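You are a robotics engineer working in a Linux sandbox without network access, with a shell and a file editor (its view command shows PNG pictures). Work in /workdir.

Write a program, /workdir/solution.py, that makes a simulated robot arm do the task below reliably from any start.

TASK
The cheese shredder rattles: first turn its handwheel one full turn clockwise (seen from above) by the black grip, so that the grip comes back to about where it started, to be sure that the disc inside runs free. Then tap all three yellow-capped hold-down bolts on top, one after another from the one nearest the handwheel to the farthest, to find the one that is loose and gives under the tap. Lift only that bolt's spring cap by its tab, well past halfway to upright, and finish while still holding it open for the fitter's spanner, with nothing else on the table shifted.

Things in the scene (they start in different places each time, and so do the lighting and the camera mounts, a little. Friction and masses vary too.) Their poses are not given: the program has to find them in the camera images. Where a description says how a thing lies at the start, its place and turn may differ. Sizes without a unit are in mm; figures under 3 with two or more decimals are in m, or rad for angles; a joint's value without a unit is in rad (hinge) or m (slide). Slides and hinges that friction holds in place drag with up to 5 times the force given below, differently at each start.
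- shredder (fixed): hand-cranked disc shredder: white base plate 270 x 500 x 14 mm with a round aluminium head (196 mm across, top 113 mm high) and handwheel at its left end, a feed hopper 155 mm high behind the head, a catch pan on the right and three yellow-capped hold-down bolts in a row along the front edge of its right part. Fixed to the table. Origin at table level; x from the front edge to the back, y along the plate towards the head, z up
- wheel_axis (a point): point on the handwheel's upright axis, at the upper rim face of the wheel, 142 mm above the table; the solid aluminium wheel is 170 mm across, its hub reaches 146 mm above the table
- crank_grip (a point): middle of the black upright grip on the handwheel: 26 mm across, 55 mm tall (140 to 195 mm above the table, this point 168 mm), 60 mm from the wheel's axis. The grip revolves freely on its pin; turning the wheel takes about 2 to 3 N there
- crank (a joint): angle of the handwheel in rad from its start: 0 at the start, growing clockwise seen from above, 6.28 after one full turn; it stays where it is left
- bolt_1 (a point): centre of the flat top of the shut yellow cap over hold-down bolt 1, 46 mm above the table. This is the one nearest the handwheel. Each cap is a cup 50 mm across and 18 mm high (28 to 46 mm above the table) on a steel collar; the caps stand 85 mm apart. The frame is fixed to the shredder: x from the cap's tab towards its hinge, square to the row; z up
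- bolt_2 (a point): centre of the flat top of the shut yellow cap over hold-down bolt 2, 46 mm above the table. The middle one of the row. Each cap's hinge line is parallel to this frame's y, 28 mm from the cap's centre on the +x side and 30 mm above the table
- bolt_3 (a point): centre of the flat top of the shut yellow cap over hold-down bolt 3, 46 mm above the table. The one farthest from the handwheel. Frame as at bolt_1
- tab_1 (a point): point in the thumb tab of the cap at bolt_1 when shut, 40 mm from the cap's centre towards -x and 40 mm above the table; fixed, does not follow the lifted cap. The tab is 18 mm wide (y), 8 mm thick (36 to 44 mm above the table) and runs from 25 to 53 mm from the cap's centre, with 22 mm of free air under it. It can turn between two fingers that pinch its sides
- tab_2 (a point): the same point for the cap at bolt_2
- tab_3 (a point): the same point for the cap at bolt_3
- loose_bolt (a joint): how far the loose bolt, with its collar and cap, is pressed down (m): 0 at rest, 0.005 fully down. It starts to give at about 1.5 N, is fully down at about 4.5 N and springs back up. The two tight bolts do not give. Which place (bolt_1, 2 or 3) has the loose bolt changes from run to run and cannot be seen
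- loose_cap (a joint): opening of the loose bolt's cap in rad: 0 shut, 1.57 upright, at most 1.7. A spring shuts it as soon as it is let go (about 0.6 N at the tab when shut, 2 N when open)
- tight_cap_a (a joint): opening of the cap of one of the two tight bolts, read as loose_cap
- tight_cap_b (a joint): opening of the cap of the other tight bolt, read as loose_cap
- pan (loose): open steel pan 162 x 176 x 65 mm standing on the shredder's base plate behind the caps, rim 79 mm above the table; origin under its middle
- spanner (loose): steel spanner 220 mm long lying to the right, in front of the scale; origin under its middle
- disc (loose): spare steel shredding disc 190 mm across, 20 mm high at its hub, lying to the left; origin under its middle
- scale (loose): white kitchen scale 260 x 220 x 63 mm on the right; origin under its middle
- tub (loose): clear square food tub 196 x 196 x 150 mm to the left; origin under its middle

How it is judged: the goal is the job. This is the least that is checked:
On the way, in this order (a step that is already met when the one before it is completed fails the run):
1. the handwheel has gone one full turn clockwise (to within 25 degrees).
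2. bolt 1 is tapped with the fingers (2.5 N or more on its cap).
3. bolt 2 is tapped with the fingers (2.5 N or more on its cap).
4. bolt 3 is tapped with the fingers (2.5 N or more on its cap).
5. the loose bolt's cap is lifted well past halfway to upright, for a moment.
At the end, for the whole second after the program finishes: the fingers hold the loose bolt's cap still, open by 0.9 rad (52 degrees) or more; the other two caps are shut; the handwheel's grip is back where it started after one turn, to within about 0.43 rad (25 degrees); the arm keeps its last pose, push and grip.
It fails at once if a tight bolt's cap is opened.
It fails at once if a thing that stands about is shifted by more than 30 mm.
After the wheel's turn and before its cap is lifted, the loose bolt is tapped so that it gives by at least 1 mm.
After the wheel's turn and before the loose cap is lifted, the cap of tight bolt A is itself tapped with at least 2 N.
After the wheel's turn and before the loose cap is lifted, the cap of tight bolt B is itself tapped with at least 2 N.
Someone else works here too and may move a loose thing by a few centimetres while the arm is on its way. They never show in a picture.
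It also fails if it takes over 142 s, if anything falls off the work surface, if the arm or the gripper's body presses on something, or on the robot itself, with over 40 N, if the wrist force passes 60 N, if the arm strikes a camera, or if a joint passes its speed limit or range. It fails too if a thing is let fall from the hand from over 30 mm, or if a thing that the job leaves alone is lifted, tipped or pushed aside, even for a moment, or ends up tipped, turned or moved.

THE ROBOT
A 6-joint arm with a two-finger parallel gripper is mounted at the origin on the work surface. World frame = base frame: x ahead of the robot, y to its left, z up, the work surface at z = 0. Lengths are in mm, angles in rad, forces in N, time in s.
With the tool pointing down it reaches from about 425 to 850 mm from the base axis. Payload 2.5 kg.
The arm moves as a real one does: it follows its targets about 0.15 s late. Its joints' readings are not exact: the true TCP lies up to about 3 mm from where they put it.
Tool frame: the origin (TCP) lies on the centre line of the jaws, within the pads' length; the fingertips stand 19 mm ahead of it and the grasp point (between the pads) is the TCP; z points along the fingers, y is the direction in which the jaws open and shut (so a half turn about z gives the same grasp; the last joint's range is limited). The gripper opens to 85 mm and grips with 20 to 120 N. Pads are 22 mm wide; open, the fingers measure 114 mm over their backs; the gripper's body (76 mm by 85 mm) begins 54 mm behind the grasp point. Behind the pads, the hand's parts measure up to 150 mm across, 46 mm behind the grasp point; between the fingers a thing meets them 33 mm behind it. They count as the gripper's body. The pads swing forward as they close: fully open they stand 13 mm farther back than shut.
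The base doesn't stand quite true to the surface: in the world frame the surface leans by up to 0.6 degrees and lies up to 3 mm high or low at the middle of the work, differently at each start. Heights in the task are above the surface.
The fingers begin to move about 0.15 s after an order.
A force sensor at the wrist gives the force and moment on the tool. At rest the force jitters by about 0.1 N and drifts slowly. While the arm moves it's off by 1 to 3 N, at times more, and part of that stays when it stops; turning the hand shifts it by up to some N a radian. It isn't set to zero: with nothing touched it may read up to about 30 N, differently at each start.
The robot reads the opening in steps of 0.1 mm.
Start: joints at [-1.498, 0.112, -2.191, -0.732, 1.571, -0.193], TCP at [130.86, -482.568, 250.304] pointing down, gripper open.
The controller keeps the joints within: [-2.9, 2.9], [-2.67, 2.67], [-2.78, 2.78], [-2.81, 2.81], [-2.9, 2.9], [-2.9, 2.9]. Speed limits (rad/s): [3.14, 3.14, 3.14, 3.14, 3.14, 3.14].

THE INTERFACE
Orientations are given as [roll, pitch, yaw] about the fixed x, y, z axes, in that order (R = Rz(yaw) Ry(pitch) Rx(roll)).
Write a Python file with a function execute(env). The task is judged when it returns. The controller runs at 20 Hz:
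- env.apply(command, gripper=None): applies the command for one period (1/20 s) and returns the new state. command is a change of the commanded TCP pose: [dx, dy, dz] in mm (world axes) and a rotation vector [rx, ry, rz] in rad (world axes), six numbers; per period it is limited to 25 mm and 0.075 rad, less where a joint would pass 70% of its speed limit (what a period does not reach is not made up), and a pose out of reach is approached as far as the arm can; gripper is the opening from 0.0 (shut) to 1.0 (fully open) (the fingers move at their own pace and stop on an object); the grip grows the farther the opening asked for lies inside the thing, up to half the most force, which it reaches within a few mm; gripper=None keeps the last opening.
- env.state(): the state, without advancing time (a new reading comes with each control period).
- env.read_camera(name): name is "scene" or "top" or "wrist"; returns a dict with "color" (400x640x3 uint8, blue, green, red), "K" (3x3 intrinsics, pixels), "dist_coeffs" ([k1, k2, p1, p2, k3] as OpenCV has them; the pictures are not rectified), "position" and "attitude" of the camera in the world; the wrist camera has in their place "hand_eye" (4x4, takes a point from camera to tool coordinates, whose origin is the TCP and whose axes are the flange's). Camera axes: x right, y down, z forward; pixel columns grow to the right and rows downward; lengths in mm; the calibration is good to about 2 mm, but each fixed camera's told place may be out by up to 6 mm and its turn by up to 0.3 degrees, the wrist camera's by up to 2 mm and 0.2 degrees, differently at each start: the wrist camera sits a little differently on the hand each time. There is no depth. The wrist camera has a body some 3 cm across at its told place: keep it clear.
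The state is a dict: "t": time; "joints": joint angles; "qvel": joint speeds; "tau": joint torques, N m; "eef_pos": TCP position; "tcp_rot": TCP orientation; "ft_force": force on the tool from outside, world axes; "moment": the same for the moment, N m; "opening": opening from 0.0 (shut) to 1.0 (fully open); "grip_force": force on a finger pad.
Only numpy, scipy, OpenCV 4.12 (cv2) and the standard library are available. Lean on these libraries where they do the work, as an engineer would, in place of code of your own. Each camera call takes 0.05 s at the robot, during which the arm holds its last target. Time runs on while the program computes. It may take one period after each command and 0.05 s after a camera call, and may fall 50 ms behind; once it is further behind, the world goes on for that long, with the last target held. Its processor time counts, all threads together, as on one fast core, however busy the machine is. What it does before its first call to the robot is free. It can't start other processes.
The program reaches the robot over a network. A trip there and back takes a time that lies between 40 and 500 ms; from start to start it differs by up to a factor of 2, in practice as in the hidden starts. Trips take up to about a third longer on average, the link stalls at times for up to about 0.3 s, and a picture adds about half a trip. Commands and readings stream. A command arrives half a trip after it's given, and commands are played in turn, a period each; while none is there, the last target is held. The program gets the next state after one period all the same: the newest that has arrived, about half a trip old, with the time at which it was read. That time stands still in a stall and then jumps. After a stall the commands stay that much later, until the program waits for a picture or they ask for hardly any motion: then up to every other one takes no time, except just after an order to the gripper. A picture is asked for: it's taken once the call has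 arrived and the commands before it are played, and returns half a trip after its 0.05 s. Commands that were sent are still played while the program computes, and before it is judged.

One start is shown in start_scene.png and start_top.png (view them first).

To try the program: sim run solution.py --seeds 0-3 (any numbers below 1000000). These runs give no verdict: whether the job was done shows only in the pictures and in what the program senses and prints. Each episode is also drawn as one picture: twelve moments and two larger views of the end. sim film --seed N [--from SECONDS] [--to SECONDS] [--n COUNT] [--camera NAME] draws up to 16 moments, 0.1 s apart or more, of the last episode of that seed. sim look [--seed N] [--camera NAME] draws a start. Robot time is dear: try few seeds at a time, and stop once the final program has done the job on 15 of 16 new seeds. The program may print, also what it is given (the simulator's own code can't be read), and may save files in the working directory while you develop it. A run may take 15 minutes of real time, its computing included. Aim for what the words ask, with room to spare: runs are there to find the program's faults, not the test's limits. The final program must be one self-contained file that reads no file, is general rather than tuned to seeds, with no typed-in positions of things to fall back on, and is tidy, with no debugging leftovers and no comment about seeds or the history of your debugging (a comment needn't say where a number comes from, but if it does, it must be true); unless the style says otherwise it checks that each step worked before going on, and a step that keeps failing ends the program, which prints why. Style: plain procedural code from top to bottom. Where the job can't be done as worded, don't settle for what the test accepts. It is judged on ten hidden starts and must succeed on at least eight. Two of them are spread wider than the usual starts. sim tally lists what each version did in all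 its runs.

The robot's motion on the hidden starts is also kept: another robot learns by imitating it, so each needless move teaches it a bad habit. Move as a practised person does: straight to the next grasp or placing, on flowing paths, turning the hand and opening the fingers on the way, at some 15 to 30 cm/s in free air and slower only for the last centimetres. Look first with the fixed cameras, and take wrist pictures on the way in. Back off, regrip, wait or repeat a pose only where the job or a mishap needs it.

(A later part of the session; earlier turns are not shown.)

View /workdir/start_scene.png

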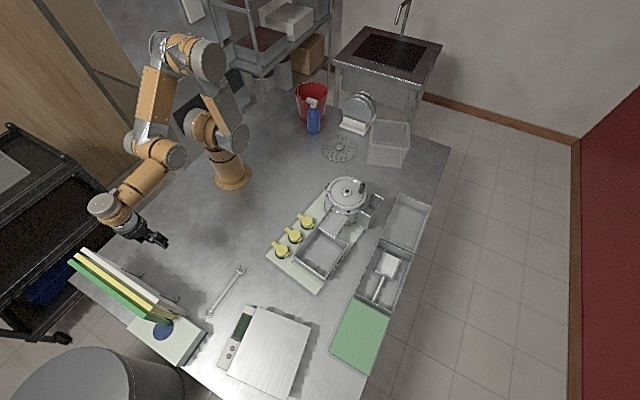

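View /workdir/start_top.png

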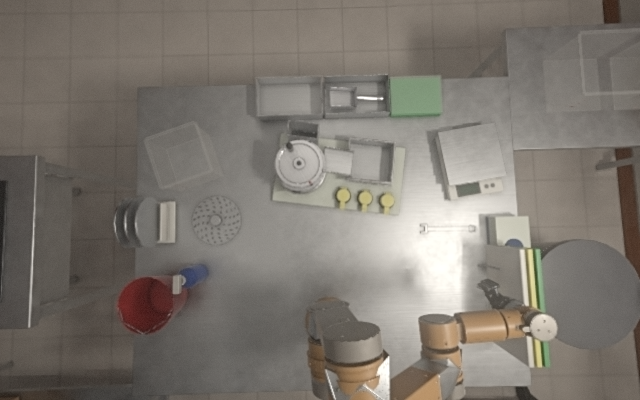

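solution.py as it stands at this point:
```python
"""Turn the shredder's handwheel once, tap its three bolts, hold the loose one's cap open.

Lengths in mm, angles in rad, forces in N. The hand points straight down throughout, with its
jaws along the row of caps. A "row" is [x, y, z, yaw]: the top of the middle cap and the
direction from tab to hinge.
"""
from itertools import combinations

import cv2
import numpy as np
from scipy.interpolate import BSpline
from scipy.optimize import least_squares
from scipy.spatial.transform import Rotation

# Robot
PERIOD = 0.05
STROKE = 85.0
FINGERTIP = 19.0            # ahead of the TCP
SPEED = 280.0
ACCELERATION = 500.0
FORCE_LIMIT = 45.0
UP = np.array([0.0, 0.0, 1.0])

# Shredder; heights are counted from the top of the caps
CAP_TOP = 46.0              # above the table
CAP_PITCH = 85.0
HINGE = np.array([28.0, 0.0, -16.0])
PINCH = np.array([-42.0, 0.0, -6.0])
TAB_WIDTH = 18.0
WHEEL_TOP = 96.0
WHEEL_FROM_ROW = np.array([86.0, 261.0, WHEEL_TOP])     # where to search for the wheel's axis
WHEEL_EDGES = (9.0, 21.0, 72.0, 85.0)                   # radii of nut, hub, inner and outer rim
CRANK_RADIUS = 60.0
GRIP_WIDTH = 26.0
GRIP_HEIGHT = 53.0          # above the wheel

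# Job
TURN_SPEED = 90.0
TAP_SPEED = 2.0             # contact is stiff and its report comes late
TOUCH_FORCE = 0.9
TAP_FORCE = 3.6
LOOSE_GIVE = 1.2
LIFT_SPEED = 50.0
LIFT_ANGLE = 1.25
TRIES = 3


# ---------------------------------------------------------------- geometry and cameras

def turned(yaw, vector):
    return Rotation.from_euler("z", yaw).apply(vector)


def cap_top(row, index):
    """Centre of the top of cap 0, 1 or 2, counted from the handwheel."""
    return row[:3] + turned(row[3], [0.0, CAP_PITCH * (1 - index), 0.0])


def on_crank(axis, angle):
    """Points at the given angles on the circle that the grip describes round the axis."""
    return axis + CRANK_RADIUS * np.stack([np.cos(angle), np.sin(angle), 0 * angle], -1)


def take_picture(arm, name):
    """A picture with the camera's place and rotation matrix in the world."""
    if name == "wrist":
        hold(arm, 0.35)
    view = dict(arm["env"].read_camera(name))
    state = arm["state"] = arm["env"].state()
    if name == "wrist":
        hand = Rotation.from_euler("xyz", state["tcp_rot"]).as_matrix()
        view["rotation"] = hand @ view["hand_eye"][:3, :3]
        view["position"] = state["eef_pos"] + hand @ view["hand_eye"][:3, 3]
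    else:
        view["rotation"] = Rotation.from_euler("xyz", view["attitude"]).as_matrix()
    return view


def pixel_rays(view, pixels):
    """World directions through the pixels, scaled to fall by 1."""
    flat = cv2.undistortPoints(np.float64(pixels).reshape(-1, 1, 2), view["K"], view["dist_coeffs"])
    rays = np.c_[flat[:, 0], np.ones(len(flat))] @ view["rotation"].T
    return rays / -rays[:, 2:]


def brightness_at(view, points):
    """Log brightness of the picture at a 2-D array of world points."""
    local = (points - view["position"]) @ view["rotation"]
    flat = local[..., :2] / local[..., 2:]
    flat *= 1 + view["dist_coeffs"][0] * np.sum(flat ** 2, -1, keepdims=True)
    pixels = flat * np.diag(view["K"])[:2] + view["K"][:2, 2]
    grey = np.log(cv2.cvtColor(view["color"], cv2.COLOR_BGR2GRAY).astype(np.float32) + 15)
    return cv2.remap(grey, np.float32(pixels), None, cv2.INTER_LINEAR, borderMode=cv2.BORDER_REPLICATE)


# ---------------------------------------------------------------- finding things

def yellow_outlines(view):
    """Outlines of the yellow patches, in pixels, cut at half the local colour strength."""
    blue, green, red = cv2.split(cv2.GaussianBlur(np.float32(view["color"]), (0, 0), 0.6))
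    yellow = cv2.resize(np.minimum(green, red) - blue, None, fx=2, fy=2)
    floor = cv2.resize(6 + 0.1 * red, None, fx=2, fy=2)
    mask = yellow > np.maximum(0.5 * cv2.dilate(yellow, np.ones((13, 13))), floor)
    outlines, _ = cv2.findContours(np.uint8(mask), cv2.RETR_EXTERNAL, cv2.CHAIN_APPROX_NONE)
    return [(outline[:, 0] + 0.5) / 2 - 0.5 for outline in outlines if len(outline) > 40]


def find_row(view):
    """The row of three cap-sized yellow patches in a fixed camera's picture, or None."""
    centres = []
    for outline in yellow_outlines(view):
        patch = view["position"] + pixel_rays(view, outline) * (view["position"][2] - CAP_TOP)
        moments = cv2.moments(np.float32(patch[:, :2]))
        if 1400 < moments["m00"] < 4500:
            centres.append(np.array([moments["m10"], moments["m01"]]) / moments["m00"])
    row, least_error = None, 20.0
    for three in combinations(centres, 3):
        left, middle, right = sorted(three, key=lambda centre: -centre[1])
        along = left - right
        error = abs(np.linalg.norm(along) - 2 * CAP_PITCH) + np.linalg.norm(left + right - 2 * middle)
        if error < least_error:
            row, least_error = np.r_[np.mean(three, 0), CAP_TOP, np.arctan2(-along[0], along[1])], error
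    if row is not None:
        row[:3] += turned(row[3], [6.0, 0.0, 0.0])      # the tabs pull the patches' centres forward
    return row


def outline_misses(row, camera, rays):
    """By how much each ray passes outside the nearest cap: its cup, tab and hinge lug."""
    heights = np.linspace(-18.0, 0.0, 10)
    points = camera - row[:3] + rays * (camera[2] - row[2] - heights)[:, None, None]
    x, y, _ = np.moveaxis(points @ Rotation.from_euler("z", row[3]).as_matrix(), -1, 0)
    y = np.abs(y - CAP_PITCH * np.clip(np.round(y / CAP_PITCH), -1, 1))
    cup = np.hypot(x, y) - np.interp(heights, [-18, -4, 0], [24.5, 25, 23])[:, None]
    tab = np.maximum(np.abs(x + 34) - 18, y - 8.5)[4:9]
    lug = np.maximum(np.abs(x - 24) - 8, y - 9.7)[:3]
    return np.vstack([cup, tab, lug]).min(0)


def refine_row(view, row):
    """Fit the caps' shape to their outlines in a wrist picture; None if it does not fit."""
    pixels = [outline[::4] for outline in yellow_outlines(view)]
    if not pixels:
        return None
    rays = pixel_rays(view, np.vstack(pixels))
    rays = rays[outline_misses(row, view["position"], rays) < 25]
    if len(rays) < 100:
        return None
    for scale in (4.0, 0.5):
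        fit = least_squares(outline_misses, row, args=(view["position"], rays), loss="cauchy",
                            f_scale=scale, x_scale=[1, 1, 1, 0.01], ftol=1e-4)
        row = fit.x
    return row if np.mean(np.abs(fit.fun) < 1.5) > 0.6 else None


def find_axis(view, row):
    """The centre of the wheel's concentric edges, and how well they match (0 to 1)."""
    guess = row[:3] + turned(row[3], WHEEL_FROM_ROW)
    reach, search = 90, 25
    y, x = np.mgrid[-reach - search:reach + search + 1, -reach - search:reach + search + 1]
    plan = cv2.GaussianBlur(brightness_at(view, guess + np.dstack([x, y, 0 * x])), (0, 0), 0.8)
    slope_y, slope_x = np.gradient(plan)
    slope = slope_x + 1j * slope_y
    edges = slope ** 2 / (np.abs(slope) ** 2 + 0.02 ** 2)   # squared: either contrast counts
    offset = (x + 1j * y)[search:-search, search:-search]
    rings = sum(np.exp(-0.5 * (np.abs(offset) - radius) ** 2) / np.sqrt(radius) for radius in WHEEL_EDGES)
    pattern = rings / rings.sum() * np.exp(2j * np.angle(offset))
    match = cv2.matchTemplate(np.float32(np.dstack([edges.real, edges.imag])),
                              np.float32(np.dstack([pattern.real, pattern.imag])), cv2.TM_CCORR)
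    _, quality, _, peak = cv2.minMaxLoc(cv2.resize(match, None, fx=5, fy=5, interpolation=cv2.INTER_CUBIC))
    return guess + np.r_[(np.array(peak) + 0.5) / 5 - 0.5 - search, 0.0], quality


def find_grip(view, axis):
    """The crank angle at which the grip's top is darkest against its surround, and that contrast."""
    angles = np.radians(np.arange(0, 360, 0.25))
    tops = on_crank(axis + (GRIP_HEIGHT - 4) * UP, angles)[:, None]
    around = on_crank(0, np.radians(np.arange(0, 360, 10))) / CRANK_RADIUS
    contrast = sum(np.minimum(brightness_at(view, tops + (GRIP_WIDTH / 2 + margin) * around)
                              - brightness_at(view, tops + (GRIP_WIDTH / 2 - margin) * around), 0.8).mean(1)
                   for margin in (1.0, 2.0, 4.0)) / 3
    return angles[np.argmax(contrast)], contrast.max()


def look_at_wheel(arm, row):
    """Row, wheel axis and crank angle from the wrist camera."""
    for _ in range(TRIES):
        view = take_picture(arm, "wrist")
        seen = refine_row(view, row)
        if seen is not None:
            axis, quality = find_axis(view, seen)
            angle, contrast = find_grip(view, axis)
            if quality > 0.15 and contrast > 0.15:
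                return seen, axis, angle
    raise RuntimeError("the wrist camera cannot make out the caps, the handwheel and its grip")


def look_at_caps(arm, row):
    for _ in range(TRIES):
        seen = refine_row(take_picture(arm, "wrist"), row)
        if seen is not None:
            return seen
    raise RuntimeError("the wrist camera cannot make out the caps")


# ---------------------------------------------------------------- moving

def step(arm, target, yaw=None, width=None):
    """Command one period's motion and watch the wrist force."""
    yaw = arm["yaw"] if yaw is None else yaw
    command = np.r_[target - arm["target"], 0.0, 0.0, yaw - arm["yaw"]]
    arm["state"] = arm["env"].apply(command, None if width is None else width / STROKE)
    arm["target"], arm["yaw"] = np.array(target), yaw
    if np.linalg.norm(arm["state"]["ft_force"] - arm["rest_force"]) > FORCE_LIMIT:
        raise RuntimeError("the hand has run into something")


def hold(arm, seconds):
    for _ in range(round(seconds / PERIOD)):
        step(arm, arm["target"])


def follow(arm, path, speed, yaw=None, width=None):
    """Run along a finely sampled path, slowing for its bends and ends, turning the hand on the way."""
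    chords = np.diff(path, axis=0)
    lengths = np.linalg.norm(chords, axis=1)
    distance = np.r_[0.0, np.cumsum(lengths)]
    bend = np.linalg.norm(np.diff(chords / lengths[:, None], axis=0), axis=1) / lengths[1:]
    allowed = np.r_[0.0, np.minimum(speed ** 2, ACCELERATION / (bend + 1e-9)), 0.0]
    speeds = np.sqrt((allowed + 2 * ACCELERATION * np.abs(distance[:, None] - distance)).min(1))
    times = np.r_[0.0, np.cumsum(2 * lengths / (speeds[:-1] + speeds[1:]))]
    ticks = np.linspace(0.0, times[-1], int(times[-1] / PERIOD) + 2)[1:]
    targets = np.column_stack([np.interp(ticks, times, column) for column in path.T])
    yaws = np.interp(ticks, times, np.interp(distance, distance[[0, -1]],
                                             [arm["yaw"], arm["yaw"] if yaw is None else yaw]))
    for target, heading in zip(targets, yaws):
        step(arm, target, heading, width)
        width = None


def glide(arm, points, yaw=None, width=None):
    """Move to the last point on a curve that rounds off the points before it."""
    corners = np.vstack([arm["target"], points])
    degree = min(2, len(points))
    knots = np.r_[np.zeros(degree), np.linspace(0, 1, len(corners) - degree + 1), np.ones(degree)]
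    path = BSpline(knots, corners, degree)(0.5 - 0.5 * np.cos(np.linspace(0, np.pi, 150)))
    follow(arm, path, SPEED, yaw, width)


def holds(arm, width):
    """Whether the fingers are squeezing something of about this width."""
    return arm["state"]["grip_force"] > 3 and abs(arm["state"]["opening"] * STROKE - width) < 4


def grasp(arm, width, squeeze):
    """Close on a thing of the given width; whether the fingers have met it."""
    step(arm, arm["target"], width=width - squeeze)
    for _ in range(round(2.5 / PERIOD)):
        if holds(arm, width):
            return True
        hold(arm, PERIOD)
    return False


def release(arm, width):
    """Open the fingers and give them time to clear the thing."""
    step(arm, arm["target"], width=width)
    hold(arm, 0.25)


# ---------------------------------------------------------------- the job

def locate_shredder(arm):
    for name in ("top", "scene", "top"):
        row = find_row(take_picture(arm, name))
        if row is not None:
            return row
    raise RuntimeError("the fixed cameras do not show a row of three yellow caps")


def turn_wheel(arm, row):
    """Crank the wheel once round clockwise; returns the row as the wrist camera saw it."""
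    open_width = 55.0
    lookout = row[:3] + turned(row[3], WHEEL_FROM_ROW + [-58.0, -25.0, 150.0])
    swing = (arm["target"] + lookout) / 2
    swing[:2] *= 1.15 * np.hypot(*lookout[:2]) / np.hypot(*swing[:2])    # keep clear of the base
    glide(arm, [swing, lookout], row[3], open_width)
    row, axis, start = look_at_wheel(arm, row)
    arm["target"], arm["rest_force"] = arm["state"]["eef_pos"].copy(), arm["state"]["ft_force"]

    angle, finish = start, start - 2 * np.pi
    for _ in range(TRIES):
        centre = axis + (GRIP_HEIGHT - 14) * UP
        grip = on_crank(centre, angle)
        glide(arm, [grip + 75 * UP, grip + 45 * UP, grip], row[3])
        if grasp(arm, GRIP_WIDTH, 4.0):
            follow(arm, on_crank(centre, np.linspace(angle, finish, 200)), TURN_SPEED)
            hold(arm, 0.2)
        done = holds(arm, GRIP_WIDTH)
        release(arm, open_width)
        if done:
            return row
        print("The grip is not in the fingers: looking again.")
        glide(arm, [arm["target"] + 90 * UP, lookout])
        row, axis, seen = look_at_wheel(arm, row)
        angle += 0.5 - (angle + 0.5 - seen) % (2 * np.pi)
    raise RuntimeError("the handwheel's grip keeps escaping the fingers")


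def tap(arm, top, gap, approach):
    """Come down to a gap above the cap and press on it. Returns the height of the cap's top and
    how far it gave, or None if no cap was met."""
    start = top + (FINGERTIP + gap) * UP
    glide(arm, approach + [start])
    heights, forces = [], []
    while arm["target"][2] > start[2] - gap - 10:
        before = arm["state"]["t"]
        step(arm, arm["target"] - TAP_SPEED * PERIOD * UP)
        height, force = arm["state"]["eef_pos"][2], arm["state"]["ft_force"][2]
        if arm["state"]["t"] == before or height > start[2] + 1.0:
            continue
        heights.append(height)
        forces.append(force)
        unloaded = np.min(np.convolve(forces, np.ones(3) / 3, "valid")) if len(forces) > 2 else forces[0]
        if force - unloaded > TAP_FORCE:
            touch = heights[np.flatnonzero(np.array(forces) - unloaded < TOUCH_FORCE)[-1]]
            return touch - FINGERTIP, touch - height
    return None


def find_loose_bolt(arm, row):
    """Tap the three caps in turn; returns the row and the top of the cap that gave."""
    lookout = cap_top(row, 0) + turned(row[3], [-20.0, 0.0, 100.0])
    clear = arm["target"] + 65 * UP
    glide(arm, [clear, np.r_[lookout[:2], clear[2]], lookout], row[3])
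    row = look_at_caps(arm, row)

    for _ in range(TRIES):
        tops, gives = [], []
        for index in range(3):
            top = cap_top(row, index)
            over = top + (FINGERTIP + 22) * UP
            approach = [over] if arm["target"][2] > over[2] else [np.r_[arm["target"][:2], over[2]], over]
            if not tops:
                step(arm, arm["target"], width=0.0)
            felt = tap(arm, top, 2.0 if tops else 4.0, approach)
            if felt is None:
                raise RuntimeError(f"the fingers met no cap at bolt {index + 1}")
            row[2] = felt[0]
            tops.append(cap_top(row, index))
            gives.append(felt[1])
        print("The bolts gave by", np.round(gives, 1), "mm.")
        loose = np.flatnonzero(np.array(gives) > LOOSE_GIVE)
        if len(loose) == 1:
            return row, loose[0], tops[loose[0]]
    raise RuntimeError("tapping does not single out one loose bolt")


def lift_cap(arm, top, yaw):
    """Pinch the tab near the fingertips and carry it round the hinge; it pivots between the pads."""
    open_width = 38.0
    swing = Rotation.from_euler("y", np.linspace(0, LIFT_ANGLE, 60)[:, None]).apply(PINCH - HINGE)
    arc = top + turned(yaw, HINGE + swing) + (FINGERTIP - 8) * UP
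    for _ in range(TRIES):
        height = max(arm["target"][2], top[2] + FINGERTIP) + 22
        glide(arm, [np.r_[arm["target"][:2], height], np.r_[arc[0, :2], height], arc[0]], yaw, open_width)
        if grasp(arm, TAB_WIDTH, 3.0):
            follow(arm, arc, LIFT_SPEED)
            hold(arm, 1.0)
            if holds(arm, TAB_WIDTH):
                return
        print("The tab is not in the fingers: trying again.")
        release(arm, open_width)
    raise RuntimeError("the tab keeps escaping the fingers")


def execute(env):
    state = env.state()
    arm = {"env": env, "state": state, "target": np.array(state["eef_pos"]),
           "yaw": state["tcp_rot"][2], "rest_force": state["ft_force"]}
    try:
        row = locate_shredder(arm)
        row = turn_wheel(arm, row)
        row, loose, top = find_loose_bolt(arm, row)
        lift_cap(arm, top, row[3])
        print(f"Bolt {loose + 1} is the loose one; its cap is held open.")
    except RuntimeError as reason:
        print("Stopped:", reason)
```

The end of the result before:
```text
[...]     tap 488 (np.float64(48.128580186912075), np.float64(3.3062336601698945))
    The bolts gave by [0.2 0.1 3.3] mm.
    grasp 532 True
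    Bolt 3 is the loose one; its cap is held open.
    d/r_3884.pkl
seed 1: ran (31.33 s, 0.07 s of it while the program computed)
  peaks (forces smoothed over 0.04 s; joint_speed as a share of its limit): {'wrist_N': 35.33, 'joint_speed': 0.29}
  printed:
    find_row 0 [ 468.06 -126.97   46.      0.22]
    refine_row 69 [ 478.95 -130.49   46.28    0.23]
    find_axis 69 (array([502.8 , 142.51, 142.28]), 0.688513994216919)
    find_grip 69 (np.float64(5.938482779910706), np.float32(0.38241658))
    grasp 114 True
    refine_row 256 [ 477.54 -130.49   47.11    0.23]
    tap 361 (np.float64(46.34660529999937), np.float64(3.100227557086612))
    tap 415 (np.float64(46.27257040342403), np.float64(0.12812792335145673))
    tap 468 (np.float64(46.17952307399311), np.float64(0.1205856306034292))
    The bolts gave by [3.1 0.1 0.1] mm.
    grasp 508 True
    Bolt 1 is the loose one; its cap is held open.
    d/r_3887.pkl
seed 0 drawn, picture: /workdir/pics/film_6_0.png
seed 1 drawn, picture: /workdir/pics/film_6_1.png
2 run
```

```bash
cd /workdir; cat > show.py <<'E'
import pickle,sys,numpy as np
np.set_printoptions(precision=1,suppress=True,linewidth=200)
log,pics=pickle.load(open(sys.argv[1],'rb'))
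off=pics[1][2]['eef_pos']-log[pics[1][3]-1][0][:3]; f0=pics[1][2]['ft_force']
for r in sys.argv[2:]:
    a,b,st=map(int,r.split(':'))
    for i in range(a,min(b,len(log)),st):
        c,s,g=log[i]; print(i,round(s['t'],2),c[:3]+off,s['eef_pos'],s['ft_force']-f0,round(s['opening']*85,1),round(s['grip_force'],1))
    print()
E
python3 show.py d/r_3884.pkl 100:270:4 500:600:3; python3 show.py d/r_3887.pkl 100:250:4 485:600:3
```

View /workdir/pics/film_6_1.png

```text
100 6.4 [594.8 248.7 210.8] [574.6 222.2 263.9] [ 0.1  0.4 -0.5] 55.0 0.0
104 6.59 [594.8 248.7 187. ] [589.3 242.5 248.8] [ 0.1  0.1 -0.4] 55.0 0.0
108 6.8 [594.8 248.7 181.7] [595.2 248.9 238.3] [0.1 0.  0.8] 55.0 0.0
112 6.98 [594.8 248.7 181.7] [595.7 249.  217.5] [0.5 0.2 1.1] 55.0 0.0
116 7.18 [594.8 248.7 181.7] [594.8 248.7 190.4] [-0.2  0.6  0.4] 55.0 0.0
120 7.38 [594.8 248.7 181.7] [595.  248.8 182.4] [0.2 0.  0.2] 55.0 0.0
124 7.59 [594.8 248.7 181.7] [595.6 247.5 182.8] [-1.8 -7.1  5.7] 28.1 4.8
128 7.8 [604.3 246.4 181.7] [596.1 246.4 183.1] [ -5.4 -10.2   9.1] 24.3 61.8
132 7.99 [620.1 238.3 181.7] [596.1 246.4 183.2] [-6.4 -9.7  9.3] 24.3 61.8
136 8.2 [633.  226.  181.7] [596.1 246.4 183.1] [-7.5 -9.7 10.4] 24.3 61.8
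140 8.39 [641.6 210.4 181.7] [603.3 244.8 183.1] [-13.5 -11.8  13.8] 24.3 62.2
144 8.6 [645.3 193.  181.7] [618.8 237.7 183. ] [-17.1 -10.4  15.5] 24.3 62.5
148 8.74 [643.7 175.3 181.7] [627.7 230.6 182.9] [-19.6  -8.3  17.8] 24.3 62.6
152 8.98 [637.  158.8 181.7] [638.6 216.5 182.9] [-19.5  -0.8  16.4] 24.3 62.2
156 9.18 [625.7 145.  181.7] [644.  202.3 182.9] [-5.7  8.   9. ] 24.3 61.4
160 9.4 [610.9 135.1 181.7] [645.4 182.  182.9] [16.5  8.3 -3.9] 24.3 60.0
164 9.6 [593.8 130.  181.7] [640.2 161.9 182.9] [20.7  1.1 -5. ] 24.3 59.9
168 9.79 [576.  130.2 181.7] [630.1 146.5 182.8] [16.6 -2.4 -5. ] 24.3 60.1
172 10.0 [559.  135.5 181.7] [615.7 134.8 182.7] [14.2 -4.7 -4.7] 24.3 60.3
176 10.19 [544.4 145.7 181.7] [599.5 128.5 182.7] [11.3 -6.5 -3.2] 24.3 60.5
180 10.38 [533.3 159.6 181.7] [582.4 127.  182.7] [ 9.1 -7.2 -2.8] 24.3 60.6
184 10.59 [526.9 176.2 181.7] [564.5 131.  182.7] [ 7.1 -8.2 -1.2] 24.3 60.7
188 10.8 [525.6 194.  181.7] [548.7 140.1 182.7] [  3.2 -11.2   0.8] 24.3 61.0
192 10.97 [529.6 211.3 181.7] [538.6 150.6 182.8] [ -0.3 -12.1   3.9] 24.3 61.5
196 11.19 [538.4 226.8 181.7] [529.5 168.5 182.8] [-13.7 -13.9  13.6] 24.3 62.6
200 11.4 [551.5 238.9 181.7] [526.3 188.2 183. ] [-7.8 -9.6  6.3] 24.3 61.8
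204 11.6 [567.5 246.7 181.7] [529.4 206.4 183. ] [-7.3 -7.4  6.4] 24.3 61.6
208 11.77 [585.1 249.4 181.7] [536.  220.  183.1] [-6.5 -7.6  6.5] 24.3 61.6
212 11.98 [594.8 248.7 181.7] [549.  234.2 183.2] [-5.9 -7.1  7.1] 24.3 61.7
216 12.2 [594.8 248.7 181.7] [565.8 243.5 183.2] [-7.  -8.   8.9] 24.3 61.8
220 12.38 [594.8 248.7 181.7] [581.5 247.  183.2] [-8.7 -9.9  9.8] 24.3 62.0
224 12.6 [594.8 248.7 184.1] [594.2 246.7 183.1] [ -9.7 -10.8  12. ] 24.3 62.1
228 12.77 [592.8 244.9 203.1] [595.3 246.5 183.1] [-10.6 -11.7  12. ] 24.3 62.1
232 12.98 [582.7 225.4 226.9] [594.8 248.7 181.9] [ 0.5 -0.9  0.6] 51.1 0.0
236 13.19 [561.6 185.  242.3] [593.9 249.1 181.6] [ 0.2  0.6 -0.2] 55.0 0.0
240 13.4 [536.2 136.2 246.7] [592.7 246.1 199.3] [ 0.6  0.5 -0.5] 55.0 0.0
244 13.59 [510.8  87.5 241.8] [586.  230.4 224.8] [ 0.7  0.8 -0.6] 55.0 0.0
248 13.79 [490.4  48.4 223.6] [567.4 194.  242.5] [-0.4 -1.2  1.8] 55.0 0.0
252 13.99 [478.7  25.9 194.2] [542.2 145.9 248.8] [-1.   0.4  2.4] 55.0 0.0
256 14.18 [474.5  17.8 161.9] [518.6 100.3 246.9] [-0.4  1.3  1.1] 55.0 0.0
260 14.39 [474.1  17.1 147.3] [496.5  56.9 231.8] [ 0.4 -0.8  0.8] 55.0 0.0
264 14.57 [474.1  17.1 146.7] [484.5  32.3 209.2] [-0.1 -0.6  0.9] 55.0 0.0
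268 14.8 [474.1  17.1 146.7] [477.3  18.8 171.6] [-0.1 -0.1  0.6] 55.0 0.0

500 27.09 [ 453.6 -151.9   83.9] [ 487.5 -152.8   62.6] [-1.4  0.9  4.6] 0.0 2.1
503 27.27 [ 446.7 -151.7   68.1] [ 487.5 -152.7   62.4] [-1.3  0.9  4.3] 0.0 2.1
506 27.42 [ 445.6 -151.7   55.5] [ 487.1 -153.2   68.1] [0.5 0.4 0. ] 19.4 0.0
509 27.58 [ 445.5 -151.7   53.1] [ 481.7 -152.7   82.6] [0.8 0.7 0.8] 38.0 0.0
512 27.73 [ 445.5 -151.7   53.1] [ 469.4 -152.    87.8] [-0.3  0.5  0.1] 38.0 0.0
515 27.87 [ 445.5 -151.7   53.1] [ 457.5 -152.    86.4] [-0.3 -0.5  1.3] 38.0 0.0
518 28.02 [ 445.5 -151.7   53.1] [ 449.1 -152.    73.6] [0.5 0.5 1.1] 38.0 0.0
521 28.18 [ 445.5 -151.7   53.1] [ 445.4 -151.5   58.2] [-0.1  0.1 -0.4] 38.0 0.0
524 28.32 [ 445.5 -151.7   53.1] [ 444.8 -151.2   53.6] [-0.   0.4  0.2] 38.0 0.0
527 28.42 [ 445.5 -151.7   53.1] [ 445.5 -151.5   53.7] [-0.   0.2  0.7] 26.0 0.0
530 28.42 [ 445.5 -151.7   53.1] [ 445.5 -151.5   53.7] [-0.   0.2  0.7] 26.0 0.0
533 28.74 [ 445.9 -151.7   55.5] [ 445.4 -152.8   53.7] [-1.1 -4.8  2.1] 16.2 57.6
536 28.91 [ 447.6 -151.7   62.6] [ 445.4 -152.7   53.6] [-1.2 -4.8  2.2] 16.2 57.6
539 29.07 [ 450.  -151.8   69.6] [ 445.4 -152.7   53.6] [-1.1 -5.   2.1] 16.2 57.6
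542 29.23 [ 453.1 -151.9   76.3] [ 445.4 -152.8   53.6] [-1.2 -4.8  2.1] 16.2 57.6
545 29.33 [ 456.9 -152.    82.6] [ 445.4 -152.7   54.2] [-0.4 -5.   0.7] 16.2 57.4
548 29.48 [ 461.3 -152.1   88.5] [ 446.  -152.7   58.2] [  7.2  -7.5 -11.5] 16.2 56.6
551 29.67 [ 466.3 -152.3   93.9] [ 448.2 -152.7   66.6] [  5.8  -8.6 -13.2] 16.2 56.4
554 29.82 [ 471.9 -152.5   98.8] [ 450.7 -152.8   73.2] [  4.5  -8.2 -12.9] 16.2 56.3
557 29.98 [ 477.9 -152.6  103. ] [ 453.7 -152.8   79.1] [  2.6  -8.5 -13.3] 16.2 56.2
560 30.12 [ 484.4 -152.8  106.6] [ 456.7 -152.9   83.8] [ -0.8  -9.  -11.4] 16.2 56.2
563 30.15 [ 491.2 -153.   109.5] [ 457.5 -152.9   84.9] [ -2.1  -8.3 -11.1] 16.2 56.2
566 30.4 [ 498.2 -153.3  111.7] [ 464.3 -153.3   92.6] [-10.6  -6.5  -4.5] 16.2 56.9
569 30.58 [ 502.9 -153.4  112.7] [ 470.6 -153.6   97.8] [-15.   -5.    1.8] 16.2 57.6
572 30.68 [ 502.9 -153.4  112.7] [ 471.8 -153.6   98.5] [-16.4  -5.3   1.5] 16.2 57.7
575 30.84 [ 502.9 -153.4  112.7] [ 478.3 -153.9  102. ] [-14.5  -4.4   2.5] 16.2 57.7
578 31.02 [ 502.9 -153.4  112.7] [ 487.1 -154.2  105.8] [-13.   -3.7   2.8] 16.2 57.8
581 31.14 [ 502.9 -153.4  112.7] [ 492.8 -154.4  107.7] [-12.9  -3.7   4. ] 16.2 57.9
584 31.3 [ 502.9 -153.4  112.7] [ 497.7 -154.6  109.6] [-11.7  -3.5   3.3] 16.2 57.9
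587 31.48 [ 502.9 -153.4  112.7] [ 498.2 -154.6  109.7] [-11.9  -3.7   3.5] 16.2 57.9

100 5.95 [559.3 122.2 181.3] [560.5 122.6 225.5] [-0.8  0.1  0.1] 55.0 0.0
104 6.14 [559.3 122.2 181.3] [559.7 122.5 197.3] [ 0.4  0.7 -0.2] 55.0 0.0
108 6.33 [559.3 122.2 181.3] [559.4 122.5 182.7] [-0.3  0.1 -0.9] 55.0 0.0
112 6.54 [559.3 122.2 181.3] [559.9 122.5 182.1] [-0.   0.1  0. ] 36.9 0.0
116 6.73 [557.2 117.1 181.3] [560.7 119.7 182.9] [ 0.6 -7.3  4.4] 24.2 60.7
120 6.95 [547.5 102.5 181.3] [560.7 119.8 182.9] [ 1.3 -7.7  3.1] 24.2 60.6
124 7.14 [533.8  91.1 181.3] [560.4 119.4 183. ] [14.2  0.8 -3.5] 24.2 59.7
128 7.34 [517.3  84.3 181.3] [553.7 106.3 183.1] [20.7 -2.5 -8.8] 24.2 59.8
132 7.53 [499.6  82.6 181.3] [541.6  92.9 183.2] [17.8 -6.7 -6.9] 24.2 60.1
136 7.73 [482.1  86.2 181.3] [525.8  83.7 183.3] [13.9 -9.6 -3.4] 24.2 60.4
140 7.94 [466.5  94.7 181.3] [507.5  79.7 183.5] [ 11.  -11.3  -1. ] 24.2 60.7
144 8.12 [454.1 107.5 181.3] [491.4  80.9 183.6] [  8.4 -10.4   0.1] 24.2 60.9
148 8.34 [446.  123.3 181.3] [473.7  87.9 183.7] [  4.1 -13.    3.1] 24.2 61.4
152 8.54 [442.8 140.8 181.3] [460.2  99.  183.8] [ -1.6 -14.3   7.8] 24.2 62.0
156 8.72 [445.  158.5 181.3] [451.2 112.3 183.7] [-10.8 -17.2  17.1] 24.2 63.1
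160 8.95 [452.2 174.8 181.3] [444.8 133.3 183.8] [-14.2 -11.4  17.2] 24.2 63.1
164 9.13 [463.9 188.2 181.3] [445.3 150.8 183.8] [-9.8 -8.2 12.8] 24.2 62.4
168 9.34 [479.1 197.6 181.3] [451.5 168.4 183.8] [-6.7 -8.2  9.8] 24.2 62.1
172 9.53 [496.3 202.2 181.3] [461.  181.4 183.7] [-6.1 -8.3  9.1] 24.2 62.0
176 9.75 [514.1 201.4 181.3] [476.9 193.2 183.5] [-6.4 -9.1 10.7] 24.2 62.1
180 9.94 [530.9 195.5 181.3] [492.7 198.7 183.3] [-8.1 -9.8 11.1] 24.2 62.3
184 10.12 [545.2 185.  181.3] [508.5 199.7 183.2] [-10.3 -12.7  14.3] 24.2 62.5
188 10.34 [555.8 170.6 181.3] [526.6 195.5 183. ] [-14.6 -12.4  17.1] 24.2 62.8
192 10.53 [561.7 153.9 181.3] [540.  188.1 182.8] [-18.9 -10.1  19. ] 24.2 63.2
196 10.71 [562.4 136.1 181.3] [550.6 178.  182.7] [-21.2  -5.3  20.7] 24.2 63.3
200 10.93 [559.6 123.3 181.3] [559.2 163.5 182.8] [-12.5   5.4  13.2] 24.2 62.4
204 11.12 [559.3 122.2 181.3] [563.3 148.2 182.8] [ 2.5 10.7  4.4] 24.2 61.4
208 11.34 [559.3 122.2 181.3] [562.9 129.5 183. ] [18.3  7.  -6.5] 24.2 60.1
212 11.54 [559.3 122.2 181.9] [562.  125.2 183. ] [18.6  5.1 -6.8] 24.2 60.0
216 11.72 [558.4 120.9 196.2] [559.9 123.8 181.3] [-1.4 -1.3 -0.1] 31.3 0.0
220 11.94 [550.2 109.  222. ] [559.1 123.1 181. ] [ 0.3 -0.1 -0.2] 55.0 0.0
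224 12.14 [530.8  80.6 240.1] [557.8 121.8 190.3] [ 0.5  0.9 -1. ] 55.0 0.0
228 12.33 [500.7  36.6 246.3] [554.  114.1 215.2] [ 1.4 -0.2 -0.2] 55.0 0.0
232 12.54 [471.9  -5.5 239.1] [537.9  89.7 237.7] [-0.1  0.8  1.2] 55.0 0.0
236 12.73 [453.1 -33.  218.3] [511.8  50.9 247.7] [-0.1 -0.9  1.8] 55.0 0.0
240 12.93 [442.6 -48.4 184.3] [481.6   7.2 244.8] [1.2 0.  1.6] 55.0 0.0
244 13.11 [440.  -52.2 155.9] [462.  -21.8 231.2] [-0.4  1.   0.7] 55.0 0.0
248 13.34 [439.9 -52.4 146.3] [447.3 -45.1 198.3] [ 0.9 -0.9 -0.4] 55.0 0.0

485 25.72 [429.5 -81.8  80.3] [ 481.4 -182.4   83.9] [ 0.7 -2.1 -0.5] 38.0 0.0
488 25.87 [420.6 -64.4  69.5] [ 466.  -151.7   87.2] [0.9 0.3 0.3] 38.0 0.0
491 26.01 [417.3 -58.   56.7] [ 449.2 -118.3   86.9] [-0.1  0.3  1. ] 38.0 0.0
494 26.16 [417.  -57.5  51.3] [434.4 -88.2  83.3] [ 0.  -0.4 -0.1] 38.0 0.0
497 26.32 [417.  -57.5  51.3] [424.  -67.8  72.9] [ 0.6  0.8 -0.1] 38.0 0.0
500 26.47 [417.  -57.5  51.3] [419.6 -59.6  60.3] [-0.2  1.  -0.9] 38.0 0.0
503 26.61 [417.  -57.5  51.3] [417.9 -57.8  53.3] [-0.   0.2 -0.7] 38.0 0.0
506 26.77 [417.  -57.5  51.3] [417.9 -57.9  52.4] [ 1.2 -1.   0.2] 22.3 1.7
509 26.88 [417.4 -57.4  53.7] [418.3 -59.6  53. ] [ 2.6 -7.8 -0.1] 16.2 57.5
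512 27.06 [419.  -57.   60.9] [418.3 -59.6  53. ] [ 2.4 -7.3 -0.2] 16.2 57.5
515 27.23 [421.3 -56.5  67.8] [418.3 -59.6  53. ] [ 2.5 -7.5 -0.2] 16.2 57.5
518 27.37 [424.4 -55.8  74.5] [418.4 -59.6  54.3] [ 4.5 -7.3 -4.4] 16.2 57.2
521 27.52 [428.1 -54.9  80.9] [419.5 -59.2  60.1] [  9.6  -8.6 -11.8] 16.2 56.6
524 27.67 [432.4 -53.9  86.8] [421.3 -58.7  66.7] [ 10.5  -9.  -13. ] 16.2 56.3
527 27.82 [437.3 -52.7  92.2] [423.8 -58.   73.2] [  9.3  -9.  -13.7] 16.2 56.1
530 27.97 [442.7 -51.4  97. ] [426.8 -57.2  79.2] [  8.7  -9.9 -15.2] 16.2 55.9
533 28.12 [448.6 -50.  101.2] [430.5 -56.3  85. ] [  7.2 -10.  -14.6] 16.2 55.6
536 28.27 [454.8 -48.5 104.8] [434.2 -55.4  89.7] [  3.8 -10.9 -13.8] 16.2 55.5
539 28.42 [461.4 -46.9 107.7] [438.5 -54.4  94.2] [ -0.9 -11.4 -10.2] 16.2 55.6
542 28.57 [468.3 -45.3 109.9] [443.4 -53.3  98.2] [ -6.9 -10.6  -4.3] 16.2 56.1
545 28.72 [472.9 -44.2 110.9] [449.3 -52.  102. ] [-11.3  -9.9   2.2] 16.2 56.7
548 28.86 [472.9 -44.2 110.9] [455.7 -50.5 105.1] [-10.   -9.9   2.7] 16.2 56.6
551 29.02 [472.9 -44.2 110.9] [463.2 -48.8 107.6] [-8.7 -9.1  2.4] 16.2 56.6
554 29.18 [472.9 -44.2 110.9] [468.3 -47.6 109.1] [-9.  -8.6  3.2] 16.2 56.6
557 29.32 [472.9 -44.2 110.9] [468.9 -47.4 109.1] [-8.7 -8.9  2.9] 16.2 56.7
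560 29.47 [472.9 -44.2 110.9] [469.  -47.4 109.1] [-8.7 -8.9  2.9] 16.2 56.7
563 29.61 [472.9 -44.2 110.9] [469.  -47.4 109.1] [-8.7 -8.9  3.1] 16.2 56.7
```

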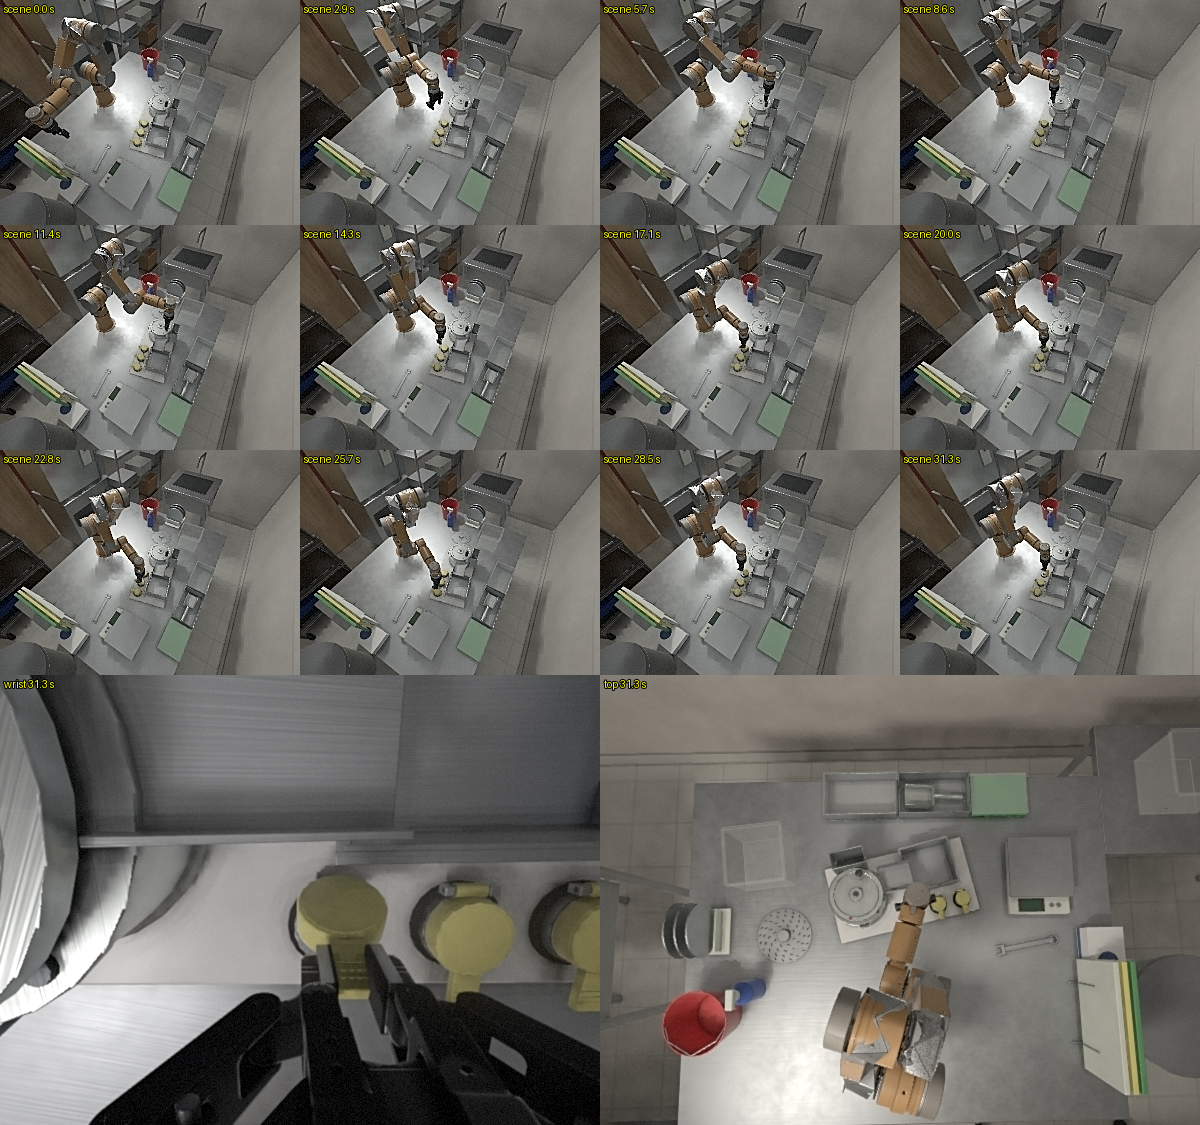

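```bash
cd /workdir; python3 - <<'E'
s=open('solution.py').read()
a=s.index('def grasp'); b=s.index('def release')
s=s[:a]+'''def grasp(arm, width):
    """Close lightly on a fixed thing of the given width. Returns how far it has drawn the hand
    sideways, which the motion that follows should allow for, or None if the fingers missed it."""
    step(arm, arm["target"], width=width - SQUEEZE)
    for _ in range(round(2.5 / PERIOD)):
        hold(arm, PERIOD)
        if holds(arm, width):
            hold(arm, 0.15)
            sideways = turned(arm["yaw"], [0.0, 1.0, 0.0])
            return sideways * np.dot(arm["state"]["eef_pos"] - arm["target"], sideways)
    return None


'''+s[b:]
s=s.replace('''        if grasp(arm, GRIP_WIDTH, 4.0):
            follow(arm, on_crank(centre, np''','''        drawn = grasp(arm, GRIP_WIDTH)
        if drawn is not None:
            follow(arm, on_crank(centre + drawn, np''')
s=s.replace('''        if grasp(arm, TAB_WIDTH, 3.0):
            follow(arm, arc, LIFT''','''        drawn = grasp(arm, TAB_WIDTH)
        if drawn is not None:
            follow(arm, arc + drawn, LIFT''')
s=s.replace("done = holds(arm, GRIP_WIDTH)","done = drawn is not None and holds(arm, GRIP_WIDTH)")
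s=s.replace("# Job\n","# Job\nSQUEEZE = 1.5               # a light grip lets the pads slide rather than strain the arm\n")
open('solution.py','w').write(s)
E
cat > summ.py <<'E'
import pickle,sys,numpy as np
np.set_printoptions(precision=1,suppress=True,linewidth=200)
for fn in sys.argv[1:]:
    log,pics=pickle.load(open(fn,'rb')); f0=pics[1][2]['ft_force']
    F=np.array([np.linalg.norm(s['ft_force']-f0) for _,s,_ in log]); g=np.array([s['grip_force'] for _,s,_ in log]); o=np.array([s['opening']*85 for _,s,_ in log])
    w=(o>22)&(o<28)&(g>3); t=(o>14)&(o<20)&(g>3); k=o<1
    print(fn,'wheel F %.0f grip %.0f/%.0f op %.1f | tap %.0f | tab F %.0f end %.0f grip %.0f op %.1f | other %.0f'%(F[w].max(),np.median(g[w]),np.percentile(g[w],5),np.median(o[w]),F[k].max(),F[t].max(),F[-1],g[-1],o[-1],F[~(w|t|k)].max()))
E
cat solution.py wrap.txt > dev.py; sim run dev.py --seeds 2-4 | tee out.txt; python3 summ.py d/r_3884.pkl d/r_3887.pkl $(grep -o 'd/r_.*pkl' out.txt)
```

```text
seed 2: ran (32.58 s, 0.06 s of it while the program computed)
  peaks (forces smoothed over 0.04 s; joint_speed as a share of its limit): {'wrist_N': 24.95, 'joint_speed': 0.29}
  printed:
    find_row 0 [ 476.96 -133.66   46.     -0.03]
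    refine_row 72 [ 475.91 -132.01   43.41   -0.02]
    find_axis 72 (array([565.15, 127.03, 139.41]), 0.6361638307571411)
    find_grip 72 (np.float64(3.4557519189487724), np.float32(0.41065493))
    grasp 112 [-0.03 -1.84 -0.  ]
    refine_row 252 [ 475.21 -131.31   44.93   -0.01]
    tap 321 (np.float64(45.391449211662405), np.float64(0.12245171811962052))
    tap 414 (np.float64(44.872551761308614), np.float64(3.329691646301285))
    tap 479 (np.float64(44.21537495763696), np.float64(0.11731646663133688))
    The bolts gave by [0.1 3.3 0.1] mm.
    grasp 523 [-0.01 -0.7  -0.  ]
    Bolt 2 is the loose one; its cap is held open.
    d/r_5240.pkl
seed 3: ran (32.44 s, 0.06 s of it while the program computed)
  peaks (forces smoothed over 0.04 s; joint_speed as a share of its limit): {'wrist_N': 22.36, 'joint_speed': 0.26}
  printed:
    find_row 0 [ 488.19 -235.34   46.      0.1 ]
    refine_row 64 [ 492.93 -230.51   42.01    0.1 ]
    find_axis 64 (array([550.42,  38.13, 138.01]), 0.6855942010879517)
    find_grip 64 (np.float64(4.245513405476206), np.float32(0.5146011))
    grasp 108 [ 0.22 -2.17 -0.  ]
    refine_row 248 [ 491.84 -229.65   44.61    0.1 ]
    tap 354 (np.float64(43.74868754786857), np.float64(2.7354915297505116))
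    tap 413 (np.float64(43.594855145840384), np.float64(0.19861348433837378))
    tap 471 (np.float64(43.38479788167306), np.float64(0.12957580381151956))
    The bolts gave by [2.7 0.2 0.1] mm.
    grasp 517 [ 0.12 -1.14 -0.  ]
    Bolt 1 is the loose one; its cap is held open.
    d/r_5241.pkl
seed 4: ran (31.52 s, 0.06 s of it while the program computed)
  peaks (forces smoothed over 0.04 s; joint_speed as a share of its limit): {'wrist_N': 25.55, 'joint_speed': 0.28}
  printed:
    find_row 0 [465.02 -92.66  46.    -0.18]
    refine_row 75 [472.81 -94.45  46.32  -0.17]
    find_axis 75 (array([601.46, 149.77, 142.32]), 0.6837367415428162)
    find_grip 75 (np.float64(4.084070449666731), np.float32(0.4628006))
    grasp 119 [-0.42 -2.42 -0.  ]
    refine_row 259 [471.99 -93.93  48.12  -0.17]
    tap 321 (np.float64(49.2401297662946), np.float64(0.07077485227607383))
    tap 397 (np.float64(49.54099215151622), np.float64(2.556463365513693))
    tap 452 (np.float64(49.770829109548586), np.float64(0.09297438007084224))
    The bolts gave by [0.1 2.6 0.1] mm.
    grasp 495 [-0.14 -0.81 -0.  ]
    Bolt 2 is the loose one; its cap is held open.
    d/r_5243.pkl
seed 2 drawn, picture: /workdir/pics/film_9_2.png
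seed 3 drawn, picture: /workdir/pics/film_9_3.png
seed 4 drawn, picture: /workdir/pics/film_9_4.png
3 run
d/r_3884.pkl wheel F 29 grip 62/60 op 24.3 | tap 25 | tab F 17 end 13 grip 58 op 16.2 | other 9
d/r_3887.pkl wheel F 36 grip 62/60 op 24.2 | tap 18 | tab F 20 end 13 grip 57 op 16.2 | other 7
d/r_5240.pkl wheel F 23 grip 29/28 op 25.1 | tap 25 | tab F 12 end 10 grip 28 op 17.1 | other 6
d/r_5241.pkl wheel F 23 grip 26/26 op 25.1 | tap 22 | tab F 14 end 9 grip 28 op 17.1 | other 5
d/r_5243.pkl wheel F 21 grip 28/27 op 25.1 | tap 26 | tab F 10 end 8 grip 29 op 17.1 | other 6
```

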